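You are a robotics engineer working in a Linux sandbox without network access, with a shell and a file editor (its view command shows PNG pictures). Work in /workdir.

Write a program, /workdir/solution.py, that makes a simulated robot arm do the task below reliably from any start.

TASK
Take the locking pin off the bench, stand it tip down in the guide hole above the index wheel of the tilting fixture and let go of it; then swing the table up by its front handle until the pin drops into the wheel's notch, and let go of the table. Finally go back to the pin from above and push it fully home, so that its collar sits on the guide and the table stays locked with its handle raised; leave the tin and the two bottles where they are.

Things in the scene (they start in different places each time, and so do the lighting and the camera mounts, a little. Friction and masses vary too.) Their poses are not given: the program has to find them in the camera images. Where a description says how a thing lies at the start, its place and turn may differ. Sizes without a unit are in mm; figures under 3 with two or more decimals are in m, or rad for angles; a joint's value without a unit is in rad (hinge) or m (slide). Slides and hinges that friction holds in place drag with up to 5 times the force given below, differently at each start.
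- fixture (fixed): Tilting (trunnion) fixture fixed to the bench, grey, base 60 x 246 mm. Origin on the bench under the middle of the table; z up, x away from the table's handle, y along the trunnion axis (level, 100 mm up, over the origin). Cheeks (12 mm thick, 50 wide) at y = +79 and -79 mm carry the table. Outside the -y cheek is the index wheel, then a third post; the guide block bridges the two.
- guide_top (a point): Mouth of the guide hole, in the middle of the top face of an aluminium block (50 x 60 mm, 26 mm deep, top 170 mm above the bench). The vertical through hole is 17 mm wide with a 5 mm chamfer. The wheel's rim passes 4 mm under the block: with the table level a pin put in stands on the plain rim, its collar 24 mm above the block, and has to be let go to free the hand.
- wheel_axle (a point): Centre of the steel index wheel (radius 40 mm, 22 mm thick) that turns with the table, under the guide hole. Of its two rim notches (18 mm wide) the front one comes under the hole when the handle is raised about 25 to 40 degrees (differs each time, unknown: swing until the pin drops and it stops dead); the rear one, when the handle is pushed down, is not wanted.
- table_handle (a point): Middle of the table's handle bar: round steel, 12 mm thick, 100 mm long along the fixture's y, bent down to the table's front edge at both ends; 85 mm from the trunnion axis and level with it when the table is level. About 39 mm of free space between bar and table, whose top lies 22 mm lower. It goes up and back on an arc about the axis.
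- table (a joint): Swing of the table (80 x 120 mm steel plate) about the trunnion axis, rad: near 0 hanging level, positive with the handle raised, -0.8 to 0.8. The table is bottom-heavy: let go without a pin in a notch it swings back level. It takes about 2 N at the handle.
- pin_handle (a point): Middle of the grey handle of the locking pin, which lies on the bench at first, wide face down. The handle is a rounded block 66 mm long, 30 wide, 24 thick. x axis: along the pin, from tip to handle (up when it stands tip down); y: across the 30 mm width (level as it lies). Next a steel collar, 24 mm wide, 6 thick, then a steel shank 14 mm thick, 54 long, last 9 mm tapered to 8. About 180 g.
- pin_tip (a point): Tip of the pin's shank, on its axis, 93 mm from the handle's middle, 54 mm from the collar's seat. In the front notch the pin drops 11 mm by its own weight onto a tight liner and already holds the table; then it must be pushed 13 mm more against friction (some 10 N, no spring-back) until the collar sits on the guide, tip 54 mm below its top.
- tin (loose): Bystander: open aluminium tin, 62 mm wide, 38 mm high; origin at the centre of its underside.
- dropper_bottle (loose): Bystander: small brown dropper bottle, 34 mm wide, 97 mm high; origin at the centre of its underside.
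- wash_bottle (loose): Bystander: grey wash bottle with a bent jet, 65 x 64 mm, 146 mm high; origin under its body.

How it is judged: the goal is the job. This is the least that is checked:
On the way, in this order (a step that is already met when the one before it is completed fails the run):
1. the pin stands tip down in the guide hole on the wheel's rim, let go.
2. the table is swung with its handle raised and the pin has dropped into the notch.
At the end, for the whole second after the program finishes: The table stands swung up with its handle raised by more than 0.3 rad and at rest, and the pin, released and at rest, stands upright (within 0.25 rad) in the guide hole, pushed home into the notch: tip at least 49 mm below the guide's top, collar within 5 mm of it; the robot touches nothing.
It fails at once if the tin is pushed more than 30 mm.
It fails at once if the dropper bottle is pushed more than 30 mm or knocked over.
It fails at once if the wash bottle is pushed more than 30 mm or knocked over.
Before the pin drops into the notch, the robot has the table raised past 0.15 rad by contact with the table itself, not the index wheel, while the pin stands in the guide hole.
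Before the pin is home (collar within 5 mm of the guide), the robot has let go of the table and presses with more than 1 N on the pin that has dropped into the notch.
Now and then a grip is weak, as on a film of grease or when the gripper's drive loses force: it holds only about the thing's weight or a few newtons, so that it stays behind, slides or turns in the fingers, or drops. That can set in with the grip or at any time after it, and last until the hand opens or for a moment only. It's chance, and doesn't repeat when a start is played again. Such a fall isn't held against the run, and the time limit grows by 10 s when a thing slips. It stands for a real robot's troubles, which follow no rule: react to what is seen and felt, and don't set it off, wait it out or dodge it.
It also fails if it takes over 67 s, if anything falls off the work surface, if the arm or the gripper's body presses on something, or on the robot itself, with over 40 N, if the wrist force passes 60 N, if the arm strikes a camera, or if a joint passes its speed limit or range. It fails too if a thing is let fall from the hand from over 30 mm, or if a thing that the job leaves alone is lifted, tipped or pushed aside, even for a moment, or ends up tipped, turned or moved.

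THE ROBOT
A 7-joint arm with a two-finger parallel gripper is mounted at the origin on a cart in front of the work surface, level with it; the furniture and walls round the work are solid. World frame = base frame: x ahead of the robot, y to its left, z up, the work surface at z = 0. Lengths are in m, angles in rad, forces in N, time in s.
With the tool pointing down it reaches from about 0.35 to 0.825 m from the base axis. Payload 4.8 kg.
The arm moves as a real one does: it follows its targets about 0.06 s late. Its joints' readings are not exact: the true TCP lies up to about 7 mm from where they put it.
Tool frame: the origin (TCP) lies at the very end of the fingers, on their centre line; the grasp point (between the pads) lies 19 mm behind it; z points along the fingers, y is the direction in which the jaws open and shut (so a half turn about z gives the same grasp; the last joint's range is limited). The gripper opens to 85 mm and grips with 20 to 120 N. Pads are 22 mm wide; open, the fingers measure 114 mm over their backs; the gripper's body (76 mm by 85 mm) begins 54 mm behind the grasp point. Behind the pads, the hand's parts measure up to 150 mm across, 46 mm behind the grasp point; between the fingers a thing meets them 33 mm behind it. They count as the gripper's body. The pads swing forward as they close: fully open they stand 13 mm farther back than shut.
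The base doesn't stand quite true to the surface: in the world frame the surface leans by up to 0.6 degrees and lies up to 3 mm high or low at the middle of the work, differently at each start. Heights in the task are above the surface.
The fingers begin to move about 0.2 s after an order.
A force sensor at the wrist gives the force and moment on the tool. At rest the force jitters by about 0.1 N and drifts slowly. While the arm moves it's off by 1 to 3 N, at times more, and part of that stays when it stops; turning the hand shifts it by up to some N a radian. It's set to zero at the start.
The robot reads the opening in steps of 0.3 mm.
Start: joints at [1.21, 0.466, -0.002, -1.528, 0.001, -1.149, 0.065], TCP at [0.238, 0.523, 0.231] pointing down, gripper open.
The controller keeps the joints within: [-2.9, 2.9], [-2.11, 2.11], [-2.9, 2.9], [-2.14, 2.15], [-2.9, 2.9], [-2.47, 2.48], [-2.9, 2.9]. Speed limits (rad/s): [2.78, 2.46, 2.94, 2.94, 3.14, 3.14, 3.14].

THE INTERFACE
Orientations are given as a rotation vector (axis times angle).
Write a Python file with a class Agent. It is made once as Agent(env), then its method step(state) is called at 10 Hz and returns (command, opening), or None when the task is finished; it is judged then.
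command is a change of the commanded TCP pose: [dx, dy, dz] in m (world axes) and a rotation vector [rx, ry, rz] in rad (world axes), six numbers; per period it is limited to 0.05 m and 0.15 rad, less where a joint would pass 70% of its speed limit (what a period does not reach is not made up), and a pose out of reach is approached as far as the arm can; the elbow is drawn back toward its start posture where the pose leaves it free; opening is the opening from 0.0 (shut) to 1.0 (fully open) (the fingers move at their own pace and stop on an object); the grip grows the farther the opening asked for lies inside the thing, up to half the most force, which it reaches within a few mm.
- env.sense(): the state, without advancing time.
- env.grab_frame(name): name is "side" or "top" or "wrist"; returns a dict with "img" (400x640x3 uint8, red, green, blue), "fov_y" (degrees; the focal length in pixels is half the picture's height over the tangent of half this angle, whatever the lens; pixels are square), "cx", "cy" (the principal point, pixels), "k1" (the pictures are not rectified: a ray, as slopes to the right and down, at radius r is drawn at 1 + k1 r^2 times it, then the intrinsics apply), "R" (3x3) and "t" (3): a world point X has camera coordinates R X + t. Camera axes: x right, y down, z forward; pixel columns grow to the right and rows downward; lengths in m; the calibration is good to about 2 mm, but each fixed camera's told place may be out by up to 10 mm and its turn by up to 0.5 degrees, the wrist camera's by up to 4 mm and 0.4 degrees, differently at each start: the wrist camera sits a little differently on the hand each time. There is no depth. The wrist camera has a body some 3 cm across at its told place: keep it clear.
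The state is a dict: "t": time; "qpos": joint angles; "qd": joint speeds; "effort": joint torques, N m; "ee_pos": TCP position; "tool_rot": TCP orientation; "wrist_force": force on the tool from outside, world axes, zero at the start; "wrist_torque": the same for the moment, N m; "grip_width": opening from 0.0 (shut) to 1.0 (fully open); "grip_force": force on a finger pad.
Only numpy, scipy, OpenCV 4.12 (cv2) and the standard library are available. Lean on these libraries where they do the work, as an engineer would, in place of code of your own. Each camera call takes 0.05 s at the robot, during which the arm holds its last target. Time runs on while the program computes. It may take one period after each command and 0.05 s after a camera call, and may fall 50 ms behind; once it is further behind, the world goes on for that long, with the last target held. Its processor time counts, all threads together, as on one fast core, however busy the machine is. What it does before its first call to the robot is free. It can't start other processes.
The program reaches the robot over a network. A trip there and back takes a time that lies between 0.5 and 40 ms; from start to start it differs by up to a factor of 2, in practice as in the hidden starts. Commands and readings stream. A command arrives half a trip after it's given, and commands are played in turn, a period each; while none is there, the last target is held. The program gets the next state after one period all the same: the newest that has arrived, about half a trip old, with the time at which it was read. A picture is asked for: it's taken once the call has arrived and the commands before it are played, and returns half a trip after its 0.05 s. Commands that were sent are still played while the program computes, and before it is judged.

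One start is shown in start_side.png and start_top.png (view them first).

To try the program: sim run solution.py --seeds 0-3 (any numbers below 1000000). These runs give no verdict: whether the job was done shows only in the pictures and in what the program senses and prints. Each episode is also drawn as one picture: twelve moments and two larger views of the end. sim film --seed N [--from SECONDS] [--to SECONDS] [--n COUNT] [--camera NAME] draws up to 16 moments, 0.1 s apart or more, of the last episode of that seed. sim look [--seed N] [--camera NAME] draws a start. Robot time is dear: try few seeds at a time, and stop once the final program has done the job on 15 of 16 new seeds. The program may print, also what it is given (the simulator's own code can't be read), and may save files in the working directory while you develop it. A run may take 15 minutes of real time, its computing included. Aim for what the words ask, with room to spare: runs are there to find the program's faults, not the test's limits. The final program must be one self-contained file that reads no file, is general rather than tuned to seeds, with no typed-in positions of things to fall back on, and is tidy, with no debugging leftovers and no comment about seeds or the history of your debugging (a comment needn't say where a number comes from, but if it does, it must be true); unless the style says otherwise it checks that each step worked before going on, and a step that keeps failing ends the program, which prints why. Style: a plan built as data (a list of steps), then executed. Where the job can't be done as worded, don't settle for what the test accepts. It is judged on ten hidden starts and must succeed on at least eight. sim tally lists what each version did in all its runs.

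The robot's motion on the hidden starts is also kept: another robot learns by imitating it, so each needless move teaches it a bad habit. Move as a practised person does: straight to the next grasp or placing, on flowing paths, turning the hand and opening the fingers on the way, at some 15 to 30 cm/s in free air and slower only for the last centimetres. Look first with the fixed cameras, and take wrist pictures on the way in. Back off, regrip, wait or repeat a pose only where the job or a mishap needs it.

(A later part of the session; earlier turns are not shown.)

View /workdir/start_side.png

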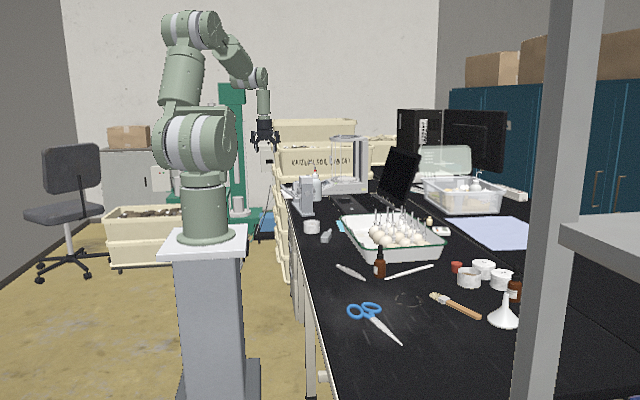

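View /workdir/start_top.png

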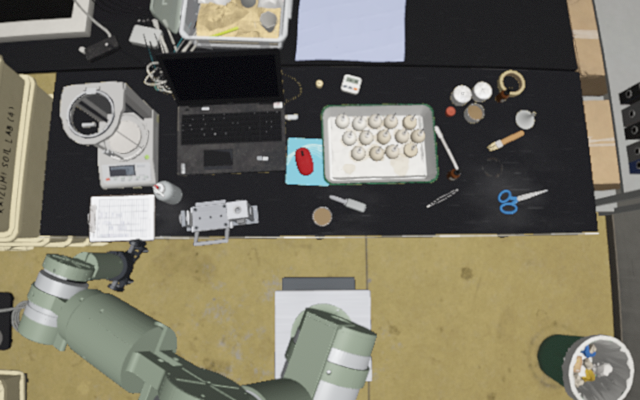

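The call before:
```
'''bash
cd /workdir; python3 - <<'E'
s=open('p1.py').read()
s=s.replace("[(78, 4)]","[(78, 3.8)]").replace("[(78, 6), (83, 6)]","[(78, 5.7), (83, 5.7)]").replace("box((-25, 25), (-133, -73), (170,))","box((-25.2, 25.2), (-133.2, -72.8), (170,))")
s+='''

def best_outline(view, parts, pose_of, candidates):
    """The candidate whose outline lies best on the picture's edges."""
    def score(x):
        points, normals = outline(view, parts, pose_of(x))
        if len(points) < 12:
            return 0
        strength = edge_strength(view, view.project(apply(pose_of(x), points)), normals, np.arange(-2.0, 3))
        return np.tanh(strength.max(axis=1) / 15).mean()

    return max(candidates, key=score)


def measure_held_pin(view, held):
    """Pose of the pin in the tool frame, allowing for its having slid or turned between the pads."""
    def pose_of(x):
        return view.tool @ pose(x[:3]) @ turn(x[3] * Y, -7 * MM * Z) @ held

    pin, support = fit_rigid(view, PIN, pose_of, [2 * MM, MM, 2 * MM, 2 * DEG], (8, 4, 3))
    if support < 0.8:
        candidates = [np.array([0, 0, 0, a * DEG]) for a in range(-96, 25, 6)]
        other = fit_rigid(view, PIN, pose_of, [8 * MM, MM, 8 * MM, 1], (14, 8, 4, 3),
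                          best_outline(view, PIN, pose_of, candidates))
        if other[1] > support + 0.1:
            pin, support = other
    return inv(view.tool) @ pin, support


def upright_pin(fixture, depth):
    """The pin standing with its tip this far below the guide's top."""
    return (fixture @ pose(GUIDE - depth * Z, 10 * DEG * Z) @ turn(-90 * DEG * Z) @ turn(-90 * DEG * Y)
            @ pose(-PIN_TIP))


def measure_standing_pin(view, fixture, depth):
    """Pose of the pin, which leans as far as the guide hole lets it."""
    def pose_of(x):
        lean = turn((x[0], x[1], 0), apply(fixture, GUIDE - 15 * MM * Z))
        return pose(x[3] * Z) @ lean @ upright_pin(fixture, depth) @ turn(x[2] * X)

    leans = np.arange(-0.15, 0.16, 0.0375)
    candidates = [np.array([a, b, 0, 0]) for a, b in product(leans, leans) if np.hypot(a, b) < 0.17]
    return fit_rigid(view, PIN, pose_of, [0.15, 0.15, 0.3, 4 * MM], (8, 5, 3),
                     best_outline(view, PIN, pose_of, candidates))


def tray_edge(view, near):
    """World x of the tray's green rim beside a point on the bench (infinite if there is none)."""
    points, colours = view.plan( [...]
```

View /workdir/m.png

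```text
seed 1: ran (30.12 s, 0.28 s of it while the program computed)
  peaks (forces smoothed over 0.04 s; joint_speed as a share of its limit): {'wrist_N': 53.23, 'joint_speed': 0.66}
  printed:
    log 51505867
      2.0 fixture [467.2 262.5  -4. ] [95.9 28.5  0. ] [0.021, 0.797]
      3.9 lying_pin [ 411.5 -238.1    4.4] [-52.3 -85.2   0. ] [0.755]
      plan_grasp d=79 [30.  0. 50.] [30.  0. 50.] swing 0 clr 37.2
      4.7 lying_pin [ 412.4 -236.1    7.8] [-52.5 -85.1   0. ] [0.959]
      plan_grasp d=77 [30.  0. 50.] [30.  0. 50.] swing 0 clr 35.3
      6.8 held_pin [-15.8  -0.2 -12.4] [-87.6  -0.2 -48.2] [0.938]
      9.7 held_pin [-15.6  -0.3 -12.8] [-87.6  -0.2 -48.2] [0.884]
      9.7 fixture [468.6 260.4  -2.8] [95.8 28.5  0. ] [0.021, 0.878]
      12.8 standing_pin [492.3 162.  231.1] [-7.2  0.5 99.7] [0.734]
      14.2 fixture [468.5 261.2  -4.9] [96. 28.  0.] [0.033, 0.853]
      20.7 fixture [466.1 257.3  -9.4] [95.9 28.3  0. ] [0.618, 0.392]
      22.2 standing_pin [506.6 167.3 213.6] [13.8  7.4 98.8] [0.854]
      22.2 fixture [469.8 263.6  -4.5] [96.5 26.4  0. ] [0.761, 0.683]
      28.8 standing_pin [504.5 166.8 204. ] [14.   4.8 98.9] [0.802]
    done: the table is locked and the pin is home
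seed 1 drawn, picture: /workdir/pics/film_28_1.png
1 run
1.99 pick  [433.5 212.  229.7] [-18.2  31.6   0.8] F [ 0.8  1.6 -0.2] w 85.1 g 0
2.14 pick  [439.9 195.6 228.1] [-13.1  25.9   2.5] F [ 0.8  4.  -0.2] w 85.1 g 0
2.24 pick  [442.2 178.4 224.6] [-7.4 28.6  5.6] F [ 2.7  2.7 -0.7] w 85.1 g 0
2.34 pick  [441.5 158.5 219.2] [ 1.9 32.8  9.9] F [1.8 2.5 1. ] w 72.9 g 0
2.44 pick  [439.9 135.6 212.6] [ 5.5 38.  10.4] F [0.9 1.1 0.3] w 58.9 g 0
2.54 pick  [438.1 111.3 205.7] [ 4.3 41.   9.5] F [0.8 2.3 0.1] w 49.9 g 0
2.64 pick  [436.3  87.  198.8] [ 2.9 41.4  9.7] F [1.7 1.7 0.6] w 49.9 g 0
2.74 pick  [434.5  62.8 191.8] [ 2.8 41.  10.9] F [0.2 0.5 2.3] w 49.9 g 0
2.84 pick  [432.7  38.5 184.9] [ 3.1 40.8 11.6] F [ 1.5  0.5 -0.1] w 49.9 g 0
2.94 pick  [430.9  14.2 177.9] [ 3.6 40.9 12.9] F [-0.   0.   0.7] w 49.9 g 0
3.04 pick  [429.2 -10.  171. ] [ 4.1 41.  14.4] F [ 0.3 -0.6 -0.6] w 49.9 g 0
3.14 pick  [427.4 -34.3 164.1] [ 4.3 40.9 14.9] F [0.3 0.2 0.4] w 49.9 g 0
3.24 pick  [425.6 -58.6 157.1] [ 4.3 40.7 14.6] F [ 0.8  1.1 -1.6] w 49.9 g 0
3.34 pick  [423.8 -82.9 150.2] [ 2.6 40.7 13.3] F [-0.6 -0.3 -1. ] w 49.9 g 0
3.44 pick  [ 422.  -107.1  143.2] [-0.5 41.1 11.1] F [ 0.7 -0.5  1.5] w 49.9 g 0
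3.54 pick  [ 420.2 -131.4  136.3] [-1.1 40.5 10. ] F [-1.6 -0.5 -1.5] w 49.9 g 0
3.64 pick  [ 418.5 -155.7  129.4] [-0.8 38.9 10.5] F [ 1.  -0.6 -2.4] w 49.9 g 0
3.74 pick  [ 416.8 -178.6  122.8] [-0.4 36.6 10.4] F [ 1.1 -0.3 -0.3] w 49.9 g 0
3.84 pick  [ 415.4 -197.4  117.4] [-0.2 31.7  8.6] F [-0.4  0.2 -1.2] w 49.9 g 0
3.94 pick  [ 414.6 -209.5  112.9] [-0.8 22.1  6.2] F [-1.8 -1.6 -3.5] w 49.9 g 0
4.09 pick  [ 414.7 -215.3  107. ] [-2.2 10.7  4.9] F [-0.5 -0.1 -1. ] w 49.9 g 0
4.19 pick  [ 415.7 -217.1   97.1] [-1.2  5.2 12.3] F [-0.8 -1.3 -0.5] w 49.9 g 0
4.29 pick  [ 417.3 -217.8   82.4] [-1.   1.7 22.3] F [-0.1 -1.1  0.3] w 49.9 g 0
4.39 pick  [ 419.2 -218.7   65.4] [-0.4  2.1 30.3] F [-0.7 -0.6  1.5] w 49.9 g 0
4.49 pick  [ 420.8 -219.4   50.8] [ 1.2  1.3 30.5] F [-0.5  0.2  0.6] w 49.9 g 0
4.59 pick  [ 421.8 -219.9   41.2] [ 0.6  1.1 22.2] F [-0.3 -1.8 -0. ] w 49.9 g 0
4.69 pick  [ 422.6 -219.7   36.6] [-1.9  1.  10.5] F [ 0.1 -2.2 -2.5] w 49.9 g 0
4.85 pick  [ 423.2 -218.7   34.1] [-4.1  0.8  1.2] F [-0.8 -0.7 -1.2] w 49.9 g 0
4.95 pick  [ 423.4 -218.2   30.9] [-0.4 -0.4  3.8] F [-1.3 -1.5 -1.1] w 49.9 g 0
5.05 pick  [ 423.4 -218.2   26. ] [ 3.7 -1.2  7.8] F [-1.3 -0.9 -1.1] w 49.9 g 0
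5.15 pick  [ 423.4 -218.2   20.1] [ 6.6 -3.3 12.2] F [-0.5 -1.1 -0.3] w 49.9 g 0
5.25 pick  [ 423.4 -218.2   14.1] [ 6.4 -4.1 13.4] F [-0.5 -0.7 -1.6] w 49.9 g 0
5.35 pick  [ 423.4 -218.2    9.2] [ 2.7 -1.  10. ] F [-1.1 -2.  -0.7] w 49.9 g 0
5.45 pick  [ 423.4 -218.2    6. ] [-1.5  2.   4.5] F [-0.6 -0.8 -1.6] w 49.9 g 0
5.55 pick  [ 423.4 -218.2    4.6] [-3.3  3.  -0.1] F [-0.4 -1.  -1. ] w 49.9 g 0
5.65 pick  [ 423.4 -218.2    4.3] [-2.8  2.2 -2.1] F [-0.6 -0.9 -1.3] w 49.9 g 0
5.75 pick  [ 423.4 -218.2    4.3] [-2.2  1.6 -2.8] F [-0.8 -0.6 -1.1] w 49.9 g 0
5.85 pick  [ 423.4 -218.2    4.3] [-2.   1.4 -2.5] F [-0.8 -0.9 -1.1] w 49.9 g 0
5.95 pick  [ 423.4 -218.2    4.3] [-1.6  0.8 -1.4] F [-1.2 -0.8 -1.2] w 49.9 g 0
6.05 pick  [ 423.4 -218.2    4.3] [-1.1  0.2 -0.3] F [-0.6 -1.1 -0.8] w 36.7 g 0
6.15 pick  [ 423.4 -218.2    4.3] [-0.8 -0.1  0.4] F [-1.4 -0.3 -2.7] w 28.5 g 59
6.25 pick  [ 423.4 -218.2    5.2] [-0.8 -0.3 -0.7] F [-1.2 -3.8  7.3] w 28.5 g 60
6.35 pick  [ 423.4 -218.2    9.2] [-0.8 -0.2 -4.6] F [-0.7 -1.6 -1. ] w 28.5 g 59
6.45 pick  [ 423.4 -218.2   17.9] [ -1.    0.1 -12.6] F [-0.7 -0.8 -3.2] w 28.5 g 59
6.55 pick  [ 423.4 -218.2   31.4] [ -1.1  -0.5 -22.2] F [-0.8 -0.4 -3.1] w 28.5 g 59
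6.65 pick  [ 423.4 -218.2   47.1] [ -1.2   0.5 -26.9] F [-1.  -1.5 -3.5] w 28.5 g 59
6.75 pick  [ 423.4 -218.2   60.6] [  0.1  -0.  -24.1] F [-0.2 -1.  -2.6] w 28.5 g 59
9.70 stand [498.3 160.8 258.5] [ 1.2 -1.3  1.7] F [ 0.4  5.4 -1.2] w 28.5 g 59
9.85 stand [498.5 160.4 255.9] [1.7 1.5 2.9] F [ 0.   4.8 -1.2] w 28.5 g 59
9.95 stand [499.  159.7 251.3] [0.8 0.9 6.7] F [-0.2  4.8 -1.6] w 28.5 g 59
10.05 stand [499.5 159.  246.6] [0.2 0.9 9.7] F [ 0.3  4.5 -0.2] w 28.5 g 59
10.15 stand [499.8 158.6 244. ] [1.4 2.7 7. ] F [ 0.1  4.7 -0.6] w 28.5 g 59
10.25 stand [499.8 158.5 243.3] [2.2 3.4 2.1] F [ 0.4  5.2 -1.1] w 28.5 g 59
10.35 stand [499.8 158.5 240.8] [1.  1.3 0.8] F [ 0.3  4.6 -1.6] w 28.5 g 59
10.45 stand [499.8 158.5 238.3] [-0.1 -0.5  1.6] F [-0.   4.8 -1. ] w 28.5 g 59
10.55 stand [499.8 158.5 235.8] [-0.2 -0.7  2.7] F [ 0.   4.6 -1.6] w 28.5 g 59
10.65 stand [499.8 158.5 233.3] [-0.  -0.5  3.5] F [ 0.1  4.8 -1.5] w 28.5 g 59
10.75 stand [499.8 158.5 230.8] [ 0.1 -0.6  3.4] F [ 0.1  5.1 -1.7] w 28.5 g 59
10.85 stand [499.8 158.5 228.3] [-0.1 -0.5  2.8] F [-0.4  5.5 -1.1] w 28.5 g 59
10.95 stand [499.8 158.5 225.8] [-0.2 -0.5  2.7] F [ 0.2  5.2 -1.1] w 28.5 g 59
11.05 stand [499.8 158.5 223.3] [-0.2 -0.2  3. ] F [-0.4  4.9 -1.2] w 28.5 g 59
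11.15 stand [499.8 158.5 220.8] [0.1 0.2 3.6] F [ 0.1  4.9 -1.8] w 28.5 g 59
11.25 stand [499.8 158.5 218.3] [0.4 0.5 4.2] F [ 0.2  4.9 -1.2] w 28.5 g 59
11.35 stand [499.8 158.5 217.3] [0.2 0.5 2.9] F [ 0.2  5.4 -1.4] w 28.5 g 59
11.45 stand [499.8 158.5 216.3] [-0.3  0.3  1.6] F [ 0.1  4.6 -1.8] w 28.5 g 59
11.55 stand [499.8 158.5 215.3] [-0.4  0.2  1.3] F [ 0.   4.7 -1.3] w 28.5 g 59
11.65 stand [499.8 158.5 214.3] [-0.4  0.3  1.3] F [-0.   4.6 -1.5] w 28.5 g 59
11.75 stand [499.8 158.5 213.3] [-0.3  0.5  1.4] F [ 0.1  4.8 -1.4] w 28.5 g 59
11.85 stand [499.8 158.5 213.3] [-0.2  0.6  0.4] F [-0.2  4.7 -1.1] w 28.5 g 59
11.95 stand [499.8 158.5 213.3] [-0.2  0.5 -0.5] F [ 0.1  4.8 -1.4] w 28.5 g 59
12.05 stand [499.8 158.5 213.3] [-0.1 -0.2 -0.4] F [ 0.2  4.7 -1.6] w 28.5 g 59
12.15 stand [499.8 158.5 213.3] [ 0.  -0.6 -0.1] F [-0.   4.9  0.1] w 41.8 g 0
12.25 stand [499.8 158.5 213.3] [ 0.1 -0.8  0.1] F [0.1 5.  0.2] w 56.6 g 0
12.35 stand [499.4 159.3 213.9] [ 0.4 -1.7 -0.5] F [0.3 4.8 0.1] w 61.9 g 0
12.45 stand [497.6 162.9 216.1] [ 1.8 -5.5 -3. ] F [0.1 4.8 0.3] w 61.9 g 0
12.55 stand [493.7 170.7 220.9] [  5.2 -13.3  -8.1] F [0.4 4.8 0.7] w 61.9 g 0
12.65 stand [488.1 182.  227.8] [  7.2 -24.1 -12. ] F [0.3 3.7 0.6] w 61.9 g 0
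12.75 stand [482.5 193.2 234.7] [  8.6 -25.2 -12.8] F [-0.4  2.9  1. ] w 61.9 g 0
12.85 grip  [478.1 201.2 238.9] [  7.9 -15.7  -9.9] F [ 0.2  5.3 -0.1] w 61.9 g 0
13.01 grip  [474.3 205.5 238.7] [ 6.9 -5.  -0.7] F [0.3 4.  0.9] w 61.9 g 0
13.11 grip  [469.4 207.7 233.9] [ 7.  -3.9  5.9] F [-0.1  5.9  0.8] w 61.9 g 0
13.21 grip  [462.5 209.9 225.6] [ 8.7 -1.3 11. ] F [0.6 5.3 0.8] w 48.9 g 0
13.31 grip  [454.1 212.6 215.5] [12.2  1.8 14. ] F [ 1.4  6.3 -0.4] w 36.2 g 0
13.41 grip  [445.3 215.4 204.8] [15.   2.7 16.5] F [ 0.4  4.3 -0.4] w 35.9 g 0
13.51 grip  [436.4 218.2 194.1] [15.4  1.  18.4] F [0.2 4.2 0.4] w 35.9 g 0
13.61 grip  [427.5 221.  183.4] [15.6 -0.6 20.2] F [0.6 2.7 0.5] w 35.9 g 0
13.71 grip  [418.6 223.8 172.7] [16.  -1.3 21.4] F [0.2 3.5 0.1] w 35.9 g 0
13.81 grip  [409.7 226.7 162. ] [16.3 -1.8 21.7] F [1.6 2.2 0.1] w 35.9 g 0
13.91 grip  [401.3 229.3 151.8] [16.  -2.2 21. ] F [1.3 2.8 0.4] w 35.9 g 0
14.01 grip  [394.5 231.5 143.6] [14.2 -2.2 18.9] F [1.3 1.8 0.3] w 35.9 g 0
14.11 grip  [390.1 232.9 138.2] [11.  -2.  15.3] F [1.2 2.1 0.6] w 35.9 g 0
14.21 grip  [388.  233.6 135.2] [ 7.3 -1.7 11.9] F [0.8 1.7 1.2] w 35.9 g 0
14.36 grip  [387.5 233.8 132.3] [ 5.2 -2.4 10.1] F [1.  1.9 0.6] w 35.9 g 0
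14.46 grip  [387.5 233.9 127.2] [ 2.7 -1.7 10.7] F [0.8 3.3 0. ] w 35.9 g 0
14.56 grip  [387.4 234.1 119.3] [ 0.8 -2.7 13.1] F [0.9 2.8 0.1] w 35.9 g 0
14.66 grip  [387.4 234.3 109.6] [ 0.2 -3.  14.9] F [1.7 2.2 0.8] w 35.9 g 0
14.76 grip  [387.3 234.6 100. ] [-0.6 -2.9 14. ] F [1.8 2.7 0.2] w 35.9 g 0
14.86 grip  [387.2 234.8  92.1] [-1.3 -3.5 10.4] F [1.3 2.2 1.2] w 35.9 g 0
14.96 grip  [387.2 234.9  87. ] [-1.7 -3.9  5.3] F [ 0.7  1.6 -0.4] w 35.9 g 0
15.06 grip  [387.2 234.9  84.6] [-1.5 -3.5  0.8] F [1.2 2.6 0.1] w 35.9 g 0
15.16 grip  [387.2 235.   84.1] [-0.8 -2.4 -1.5] F [ 1.1  2.1 -0.1] w 35.9 g 0
15.26 grip  [387.2 235.   84.1] [-0.3 -1.6 -1.7] F [1.2 2.4 0.1] w 35.9 g 0
15.36 grip  [387.2 235.   84.1] [-0.3 -1.5 -1.7] F [ 1.1  2.2 -0.1] w 35.9 g 0
15.46 grip  [387.2 235.   84.1] [-0.1 -1.4 -1.3] F [ 1.1  2.2 -0. ] w 22.7 g 0
15.56 grip  [387.2 235.   84.1] [ 0.4 -0.9 -0.4] F [17.2  3.  -2.6] w 10.2 g 64
15.66 swing [387.  234.9  85.8] [ 0.7 -0.7 -1.4] F [ 6.1 -9.3 -1.8] w 10.2 g 64
15.76 swing [387.3 235.3  89.2] [ 0.2 -1.3 -4.3] F [25.2  6.2 -4.3] w 10.2 g 64
15.86 swing [387.9 235.4  94.3] [-0.5 -1.3 -5.3] F [33.6 -3.  -7.7] w 10.2 g 64
15.96 swing [388.8 235.6 100.2] [-1.3 -1.2 -4.8] F [ 27.   -6.7 -10.6] w 10.2 g 63
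16.06 swing [389.9 235.9 106. ] [-2.1 -1.2 -4.6] F [ 16.6  -7.  -12.4] w 10.2 g 63
16.16 swing [390.6 236.2 110.4] [-2.5 -1.3 -3.6] F [ 5.8 -4.1 -8.1] w 10.2 g 63
16.26 swing [390.5 236.5 113.1] [-2.2 -1.4 -2.8] F [-9.1 -7.3 -0.5] w 10.2 g 64
16.36 swing [390.1 236.7 115. ] [-2.1 -1.6 -3.4] F [-12.7  -6.7   3.3] w 10.2 g 64
16.46 swing [390.  236.9 116.1] [-2.1 -1.8 -3.4] F [-2.7 -6.8  0.3] w 10.2 g 64
16.56 swing [390.3 236.9 117.1] [-1.7 -1.5 -2. ] F [  7.6 -11.6  -4.8] w 10.2 g 64
16.66 swing [390.9 236.8 117.9] [-1.4 -1.1 -0.2] F [ 13.6 -13.9  -9. ] w 10.2 g 63
16.76 swing [391.5 236.7 118.8] [-1.3 -0.8  1. ] F [ 13.1 -13.9 -10.2] w 10.2 g 63
16.86 swing [392.  236.7 119.7] [-1.5 -0.7  1. ] F [ 10.1 -12.8  -9. ] w 10.2 g 63
16.96 swing [392.4 236.7 120.6] [-1.9 -0.7  0.5] F [  7.9 -12.2  -6.7] w 10.2 g 63
17.06 swing [392.8 236.7 121.6] [-2.2 -0.7  0.2] F [  7.1 -12.4  -6.5] w 10.2 g 64
17.16 swing [393.2 236.8 122.5] [-2.3 -0.6  0.2] F [  7.9 -12.7  -6.5] w 10.2 g 64
17.26 swing [393.7 236.7 123.5] [-2.5 -0.4  0.3] F [  7.9 -14.3  -7.5] w 10.2 g 63
17.36 swing [394.2 236.6 124.4] [-2.6 -0.2  0.4] F [  8.4 -14.8  -7.3] w 10.2 g 63
17.46 swing [394.6 236.6 125.3] [-2.8 -0.   0.4] F [  8.2 -14.8  -6.5] w 10.2 g 63
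17.56 swing [395.1 236.5 126.2] [-3.   0.2  0.3] F [  8.1 -14.8  -6.8] w 10.2 g 63
17.66 swing [395.7 236.4 127.1] [-3.2  0.4  0.3] F [  7.9 -15.6  -6.7] w 10.2 g 63
17.76 swing [396.2 236.3 128. ] [-3.4  0.6  0.3] F [  8.3 -16.   -6.4] w 10.2 g 64
17.86 swing [396.6 236.4 129. ] [-3.5  0.6  0.3] F [  6.  -12.1  -5. ] w 10.2 g 64
17.96 swing [397.  236.5 129.9] [-3.5  0.8  0.3] F [  5.3 -11.9  -3.2] w 10.2 g 64
18.06 swing [397.4 236.5 130.9] [-3.5  0.9  0.4] F [  6.2 -12.7  -3.7] w 10.2 g 64
18.16 swing [397.9 236.6 131.8] [-3.5  0.9  0.4] F [  5.8 -12.8  -4. ] w 10.2 g 64
18.26 swing [398.3 236.7 132.7] [-3.5  1.   0.4] F [  5.9 -12.3  -3.5] w 10.2 g 64
18.36 swing [398.8 236.8 133.7] [-3.5  1.   0.5] F [  5.4 -12.4  -3.5] w 10.2 g 64
18.46 swing [399.2 236.9 134.6] [-3.5  1.1  0.5] F [  5.1 -12.3  -3.4] w 10.2 g 64
18.56 swing [399.7 237.  135.5] [-3.5  1.1  0.5] F [  4.9 -12.3  -3.5] w 10.2 g 64
18.66 swing [400.2 237.1 136.4] [-3.5  1.1  0.5] F [  5.1 -12.3  -3.7] w 10.2 g 64
18.76 swing [400.7 237.2 137.3] [-3.5  1.1  0.6] F [  5.  -12.1  -3.5] w 10.2 g 64
18.86 swing [401.2 237.3 138.2] [-3.6  1.2  0.6] F [  4.8 -12.1  -3.5] w 10.2 g 64
18.96 swing [401.7 237.5 139.1] [-3.6  1.2  0.6] F [  4.9 -12.3  -4. ] w 10.2 g 64
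19.06 swing [402.2 237.6 140. ] [-3.6  1.2  0.6] F [  4.5 -12.4  -4.1] w 10.2 g 64
19.16 swing [402.8 237.7 140.8] [-3.6  1.3  0.6] F [  4.1 -12.8  -4.4] w 10.2 g 64
19.26 swing [403.3 237.8 141.7] [-3.6  1.3  0.7] F [  4.5 -12.8  -4.7] w 10.2 g 64
19.36 swing [403.9 237.9 142.6] [-3.6  1.3  0.6] F [  3.8 -12.5  -5.4] w 10.2 g 64
19.46 swing [404.4 238.1 143.4] [-3.7  1.4  0.6] F [  2.6 -13.5  -7.2] w 10.2 g 63
19.56 swing [403.3 237.7 141.6] [-2.2  1.9  3.2] F [  0.8 -14.2  -9.8] w 10.2 g 63
19.66 swing [402.2 237.3 139.8] [-1.3  2.1  4.6] F [-12.5 -17.9  10.7] w 10.2 g 64
19.76 swing [402.2 237.3 139.8] [-3.   1.4  1.9] F [-39.1   0.5  36.2] w 9.9 g 66
19.86 swing [402.2 237.3 139.8] [-3.6  1.4  1.3] F [-4.7 -2.7  3.1] w 10.2 g 65
19.96 swing [402.2 237.3 139.8] [-1.7  2.1  3.5] F [  6.5 -15.6  -9.2] w 10.2 g 64
20.06 swing [402.2 237.3 139.8] [-1.8  2.3  3.4] F [ 1.6  2.8 -2. ] w 23.4 g 0
20.16 swing [402.2 237.3 139.8] [-1.7  2.3  3.3] F [ 1.9  2.6 -1.7] w 38.2 g 0
20.26 swing [403.  237.8 140.8] [-2.   1.3  1.6] F [ 2.2  2.9 -2. ] w 40.0 g 0
20.36 swing [406.2 239.8 145.1] [-4.7 -1.6 -3.6] F [ 1.6  2.5 -2.2] w 40.0 g 0
20.46 swing [412.6 243.7 153.4] [ -8.   -5.  -12.1] F [ 2.6  2.6 -3.7] w 40.0 g 0
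20.56 swing [420.4 248.4 163.5] [-11.5  -8.3 -15.7] F [ 1.6  1.6 -2.4] w 40.0 g 0
20.66 push  [426.9 252.  172.5] [-11.2  -5.2 -15.6] F [ 1.2  2.3 -2.5] w 40.0 g 0
20.81 push  [431.2 252.6 179.9] [ -6.9   0.8 -13.6] F [ 1.3  2.4 -2.8] w 40.0 g 0
20.91 push  [434.  250.2 187.8] [ -5.4   3.8 -15.7] F [ 1.8  2.3 -2.8] w 40.0 g 0
21.01 push  [437.2 245.7 198.4] [ -3.9   8.2 -21.8] F [ 2.5  3.9 -2.2] w 26.8 g 0
21.11 push  [441.2 240.3 211.4] [ -1.4  10.4 -28.1] F [ 3.   3.7 -2.6] w 11.7 g 0
21.21 push  [445.3 234.5 225.2] [ -2.2   9.7 -28.6] F [ 0.9  3.2 -3.2] w 0.3 g 0
21.31 push  [449.5 228.7 238.9] [ -2.1   8.2 -24.3] F [ 1.5  2.3 -2. ] w 0.0 g 0
21.41 push  [453.6 223.  252.7] [ -1.4   7.1 -19.4] F [ 1.8  0.9 -0.1] w 0.0 g 0
21.51 push  [458.2 216.7 265.7] [ -2.    7.5 -16.2] F [ 1.   2.2 -1.9] w 0.0 g 0
21.61 push  [463.9 208.7 276.3] [ -4.8   9.6 -12.9] F [ 0.3  1.3 -0.2] w 0.0 g 0
21.71 push  [471.5 198.1 283.2] [-9.4 13.1 -6.9] F [0.7 1.9 1.6] w 0.0 g 0
21.81 push  [480.5 185.7 286.4] [-14.   17.8   1.2] F [0.3 2.3 1.6] w 0.0 g 0
21.91 push  [488.7 174.4 287.1] [-15.1  19.8   7.1] F [-0.6  1.2  1.1] w 0.0 g 0
22.01 push  [494.2 166.7 287.1] [-12.4  15.2   6.6] F [1.2 2.2 0.3] w 0.0 g 0
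22.11 push  [496.7 163.2 287.1] [-10.8   6.1  -1.3] F [ 1.7  2.2 -0.2] w 0.0 g 0
22.21 push  [497.6 162.5 286.5] [-7.9 -0.7 -8.5] F [ 1.9  1.4 -0.6] w 0.0 g 0
22.37 push  [498.7 163.  284.2] [-5.3 -2.1 -7.6] F [ 0.8  1.8 -0.5] w 0.0 g 0
22.47 push  [501.  164.3 279.1] [-6.  -2.6  0.3] F [1.  1.4 0.3] w 0.0 g 0
22.57 push  [504.4 166.1 271.8] [-6.  -3.1 10.1] F [1.5 2.  0.5] w 0.0 g 0
22.67 push  [507.7 167.9 264.5] [-5.4 -3.4 16.8] F [1.1 1.1 0.9] w 0.0 g 0
22.77 push  [510.1 169.2 259.4] [-4.3 -3.1 16.6] F [0.8 1.5 1.4] w 0.0 g 0
22.87 push  [511.1 169.8 257.1] [-3.9 -0.8  8.7] F [1.5 1.6 0.2] w 0.0 g 0
22.97 push  [511.4 169.9 256.5] [-3.2  1.7  0. ] F [1.9 2.5 0.1] w 0.0 g 0
23.07 push  [511.4 169.9 256.1] [-2.3  1.9 -3.4] F [ 1.2  2.  -0.7] w 0.0 g 0
23.17 push  [511.4 169.9 255.7] [-1.2  1.6 -2.4] F [ 1.5  1.7 -0.2] w 0.0 g 0
23.27 push  [511.4 169.9 255.3] [-0.1  1.6  0.4] F [ 1.1  2.1 -0.2] w 0.0 g 0
23.37 push  [511.4 169.9 254.9] [0.9 1.8 3.5] F [0.8 1.8 0.1] w 0.0 g 0
23.47 push  [511.4 169.9 254.5] [2.  1.1 5.4] F [1.3 1.7 0.3] w 0.0 g 0
23.57 push  [511.4 169.9 254.1] [2.5 0.9 5.9] F [ 0.9  2.  -0. ] w 0.0 g 0
23.67 push  [511.4 169.9 253.7] [2.2 0.4 5.7] F [0.9 1.8 0.6] w 0.0 g 0
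23.77 push  [511.4 169.9 253.3] [ 0.4 -0.6  3.8] F [1.5 1.8 0.2] w 0.0 g 0
23.87 push  [511.4 169.9 252.9] [-1.  -1.3  1. ] F [ 1.   2.  -0.1] w 0.0 g 0
23.97 push  [511.4 169.9 252.5] [-1.4 -1.7 -1.1] F [1.5 2.4 0.3] w 0.0 g 0
24.07 push  [511.4 169.9 252.1] [-1.2 -1.7 -2. ] F [1.1 1.9 1. ] w 0.0 g 1
24.17 push  [511.4 169.9 251.7] [-0.9 -1.6 -1.7] F [0.5 1.5 2.2] w 0.0 g 1
24.27 push  [511.4 169.9 251.3] [-0.6 -1.5 -1.3] F [0.3 1.1 2. ] w 0.0 g 1
24.37 push  [511.4 169.9 250.9] [-0.5 -1.5 -1.1] F [0.6 1.2 4.6] w 0.0 g 2
24.47 push  [511.4 169.9 250.5] [-0.7 -1.6 -1.1] F [ 1.   1.3 10.1] w -0.0 g 5
24.57 push  [511.4 169.9 250.1] [-0.5 -1.5 -0.8] F [ 0.8  1.1 11.7] w -0.0 g 6
24.67 push  [511.4 169.9 249.7] [-0.4 -1.5 -0.5] F [ 0.8  1.2 11.9] w -0.0 g 6
24.77 push  [511.4 169.9 249.3] [-0.4 -1.5 -0.4] F [ 1.   1.  11.9] w -0.0 g 6
24.87 push  [511.4 169.9 248.9] [-0.4 -1.4 -0.2] F [ 0.7  1.1 12.1] w -0.0 g 6
24.97 push  [511.4 169.9 248.5] [-0.3 -1.5 -0. ] F [ 0.8  0.9 12.1] w -0.0 g 6
25.07 push  [511.4 169.9 248.1] [-0.3 -1.5  0.2] F [ 0.8  0.8 12.4] w -0.0 g 6
25.17 push  [511.4 169.9 247.7] [-0.3 -1.5  0.4] F [ 0.7  0.9 12.6] w -0.0 g 6
25.27 push  [511.4 169.9 247.3] [-0.3 -1.5  0.6] F [ 0.7  0.8 12.8] w -0.0 g 6
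25.37 push  [511.4 169.9 246.9] [-0.3 -1.4  0.7] F [ 0.5  0.7 13. ] w -0.0 g 6
25.47 push  [511.4 169.9 246.5] [-0.2 -1.4  0.9] F [ 0.3  0.6 13.4] w -0.0 g 6
25.57 push  [511.4 169.9 246.1] [-0.2 -1.4  1.1] F [ 0.3  0.6 13.5] w -0.0 g 6
25.67 push  [511.4 169.9 245.7] [-0.2 -1.4  1.3] F [ 0.3  0.5 13.6] w -0.0 g 7
25.77 push  [511.4 169.9 245.3] [-0.1 -1.4  1.5] F [ 0.1  0.6 13.8] w -0.0 g 7
25.87 push  [511.4 169.9 244.9] [-0.1 -1.4  1.7] F [ 0.1  0.6 14. ] w -0.0 g 7
25.97 push  [511.4 169.9 244.5] [-0.1 -1.4  1.8] F [ 0.1  0.5 14.3] w 0.0 g 7
26.07 push  [511.4 169.9 244.1] [-0.1 -1.5  1.6] F [ 0.3  0.2 14.6] w 0.0 g 7
26.17 push  [511.4 169.9 243.7] [-0.2 -1.5  1.4] F [-0.2  0.2 14.6] w 0.0 g 7
26.27 push  [511.4 169.9 243.3] [-0.2 -1.5  1.4] F [-0.1  0.  14.7] w 0.0 g 7
26.37 push  [511.4 169.9 242.9] [-0.2 -1.5  1.5] F [-0.3  0.2 14.7] w 0.0 g 7
26.47 push  [511.3 169.9 242.5] [-0.2 -1.5  1.5] F [-0.5  0.2 14.9] w 0.0 g 7
26.57 push  [511.3 169.8 242.1] [-0.2 -1.5  1.5] F [-0.4  0.  15. ] w 0.0 g 7
26.67 push  [511.3 169.8 241.7] [-0.2 -1.4  1.5] F [-0.7 -0.2 15.6] w 0.0 g 7
26.77 push  [511.3 169.8 241.3] [-0.1 -1.4  1.5] F [-0.7 -0.3 15.9] w 0.0 g 7
26.87 push  [511.2 169.7 240.9] [-0.1 -1.7  1.5] F [-0.7  0.2 15.5] w 0.0 g 7
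26.97 push  [511.2 169.7 240.5] [-0.  -1.8  1.5] F [-0.8  0.2 15.5] w 0.0 g 7
27.07 push  [511.2 169.7 240.1] [-0.  -1.9  1.5] F [-0.9  0.1 15.8] w 0.0 g 7
27.17 push  [511.1 169.7 239.7] [-0.  -1.8  1.5] F [-0.8 -0.  15.8] w 0.0 g 8
27.27 push  [511.1 169.6 239.3] [-0.  -1.8  1.5] F [-0.9 -0.1 15.9] w 0.0 g 8
27.37 push  [511.1 169.6 238.9] [ 0.  -1.8  1.5] F [-1.1 -0.2 16.2] w 0.0 g 8
27.47 push  [511.  169.5 238.5] [ 0.  -1.8  1.5] F [-1.1 -0.2 15.9] w 0.0 g 8
27.57 push  [511.  169.5 238.1] [ 0.  -1.8  1.5] F [-1.2 -0.3 16.2] w 0.0 g 8
27.67 push  [510.9 169.4 237.7] [ 0.  -1.7  1.5] F [-1.1 -0.4 16.5] w 0.0 g 8
27.77 push  [510.9 169.4 237.3] [ 0.  -1.7  1.5] F [-1.3 -0.3 17.1] w 0.0 g 8
27.87 push  [510.8 169.3 236.9] [ 0.1 -1.7  1.7] F [-1.7 -0.6 22.7] w 0.0 g 11
27.97 push  [510.7 169.2 236.5] [ 0.4 -1.5  2. ] F [-2.2 -1.  26.7] w 0.0 g 13
28.07 push  [510.7 169.2 238.9] [ 0.5 -1.5 -0.5] F [-2.5 -1.5 32. ] w 0.0 g 15
28.17 push  [510.7 169.2 244.6] [ 0.5 -1.5 -6.3] F [-2.5 -1.5 33. ] w 0.0 g 16
28.27 push  [510.7 169.2 255.7] [ -0.   -1.7 -17.4] F [ 1.7  0.5 29.3] w -0.0 g 14
28.37 push  [510.7 169.2 269.3] [ -4.6  -3.7 -29.2] F [ 1.1  1.2 -0.9] w -0.0 g 0
28.47 push  [510.7 169.2 280.5] [ -6.4  -4.4 -30.4] F [ 1.7  1.2 -0.5] w 0.0 g 0
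28.57 push  [510.7 169.2 286.2] [ -3.2  -2.7 -19.5] F [1.  1.2 0.1] w 0.0 g 0
28.67 push  [510.7 169.2 287.5] [-0.5 -1.2 -6.2] F [1.5 1.7 0.8] w 0.0 g 0
```

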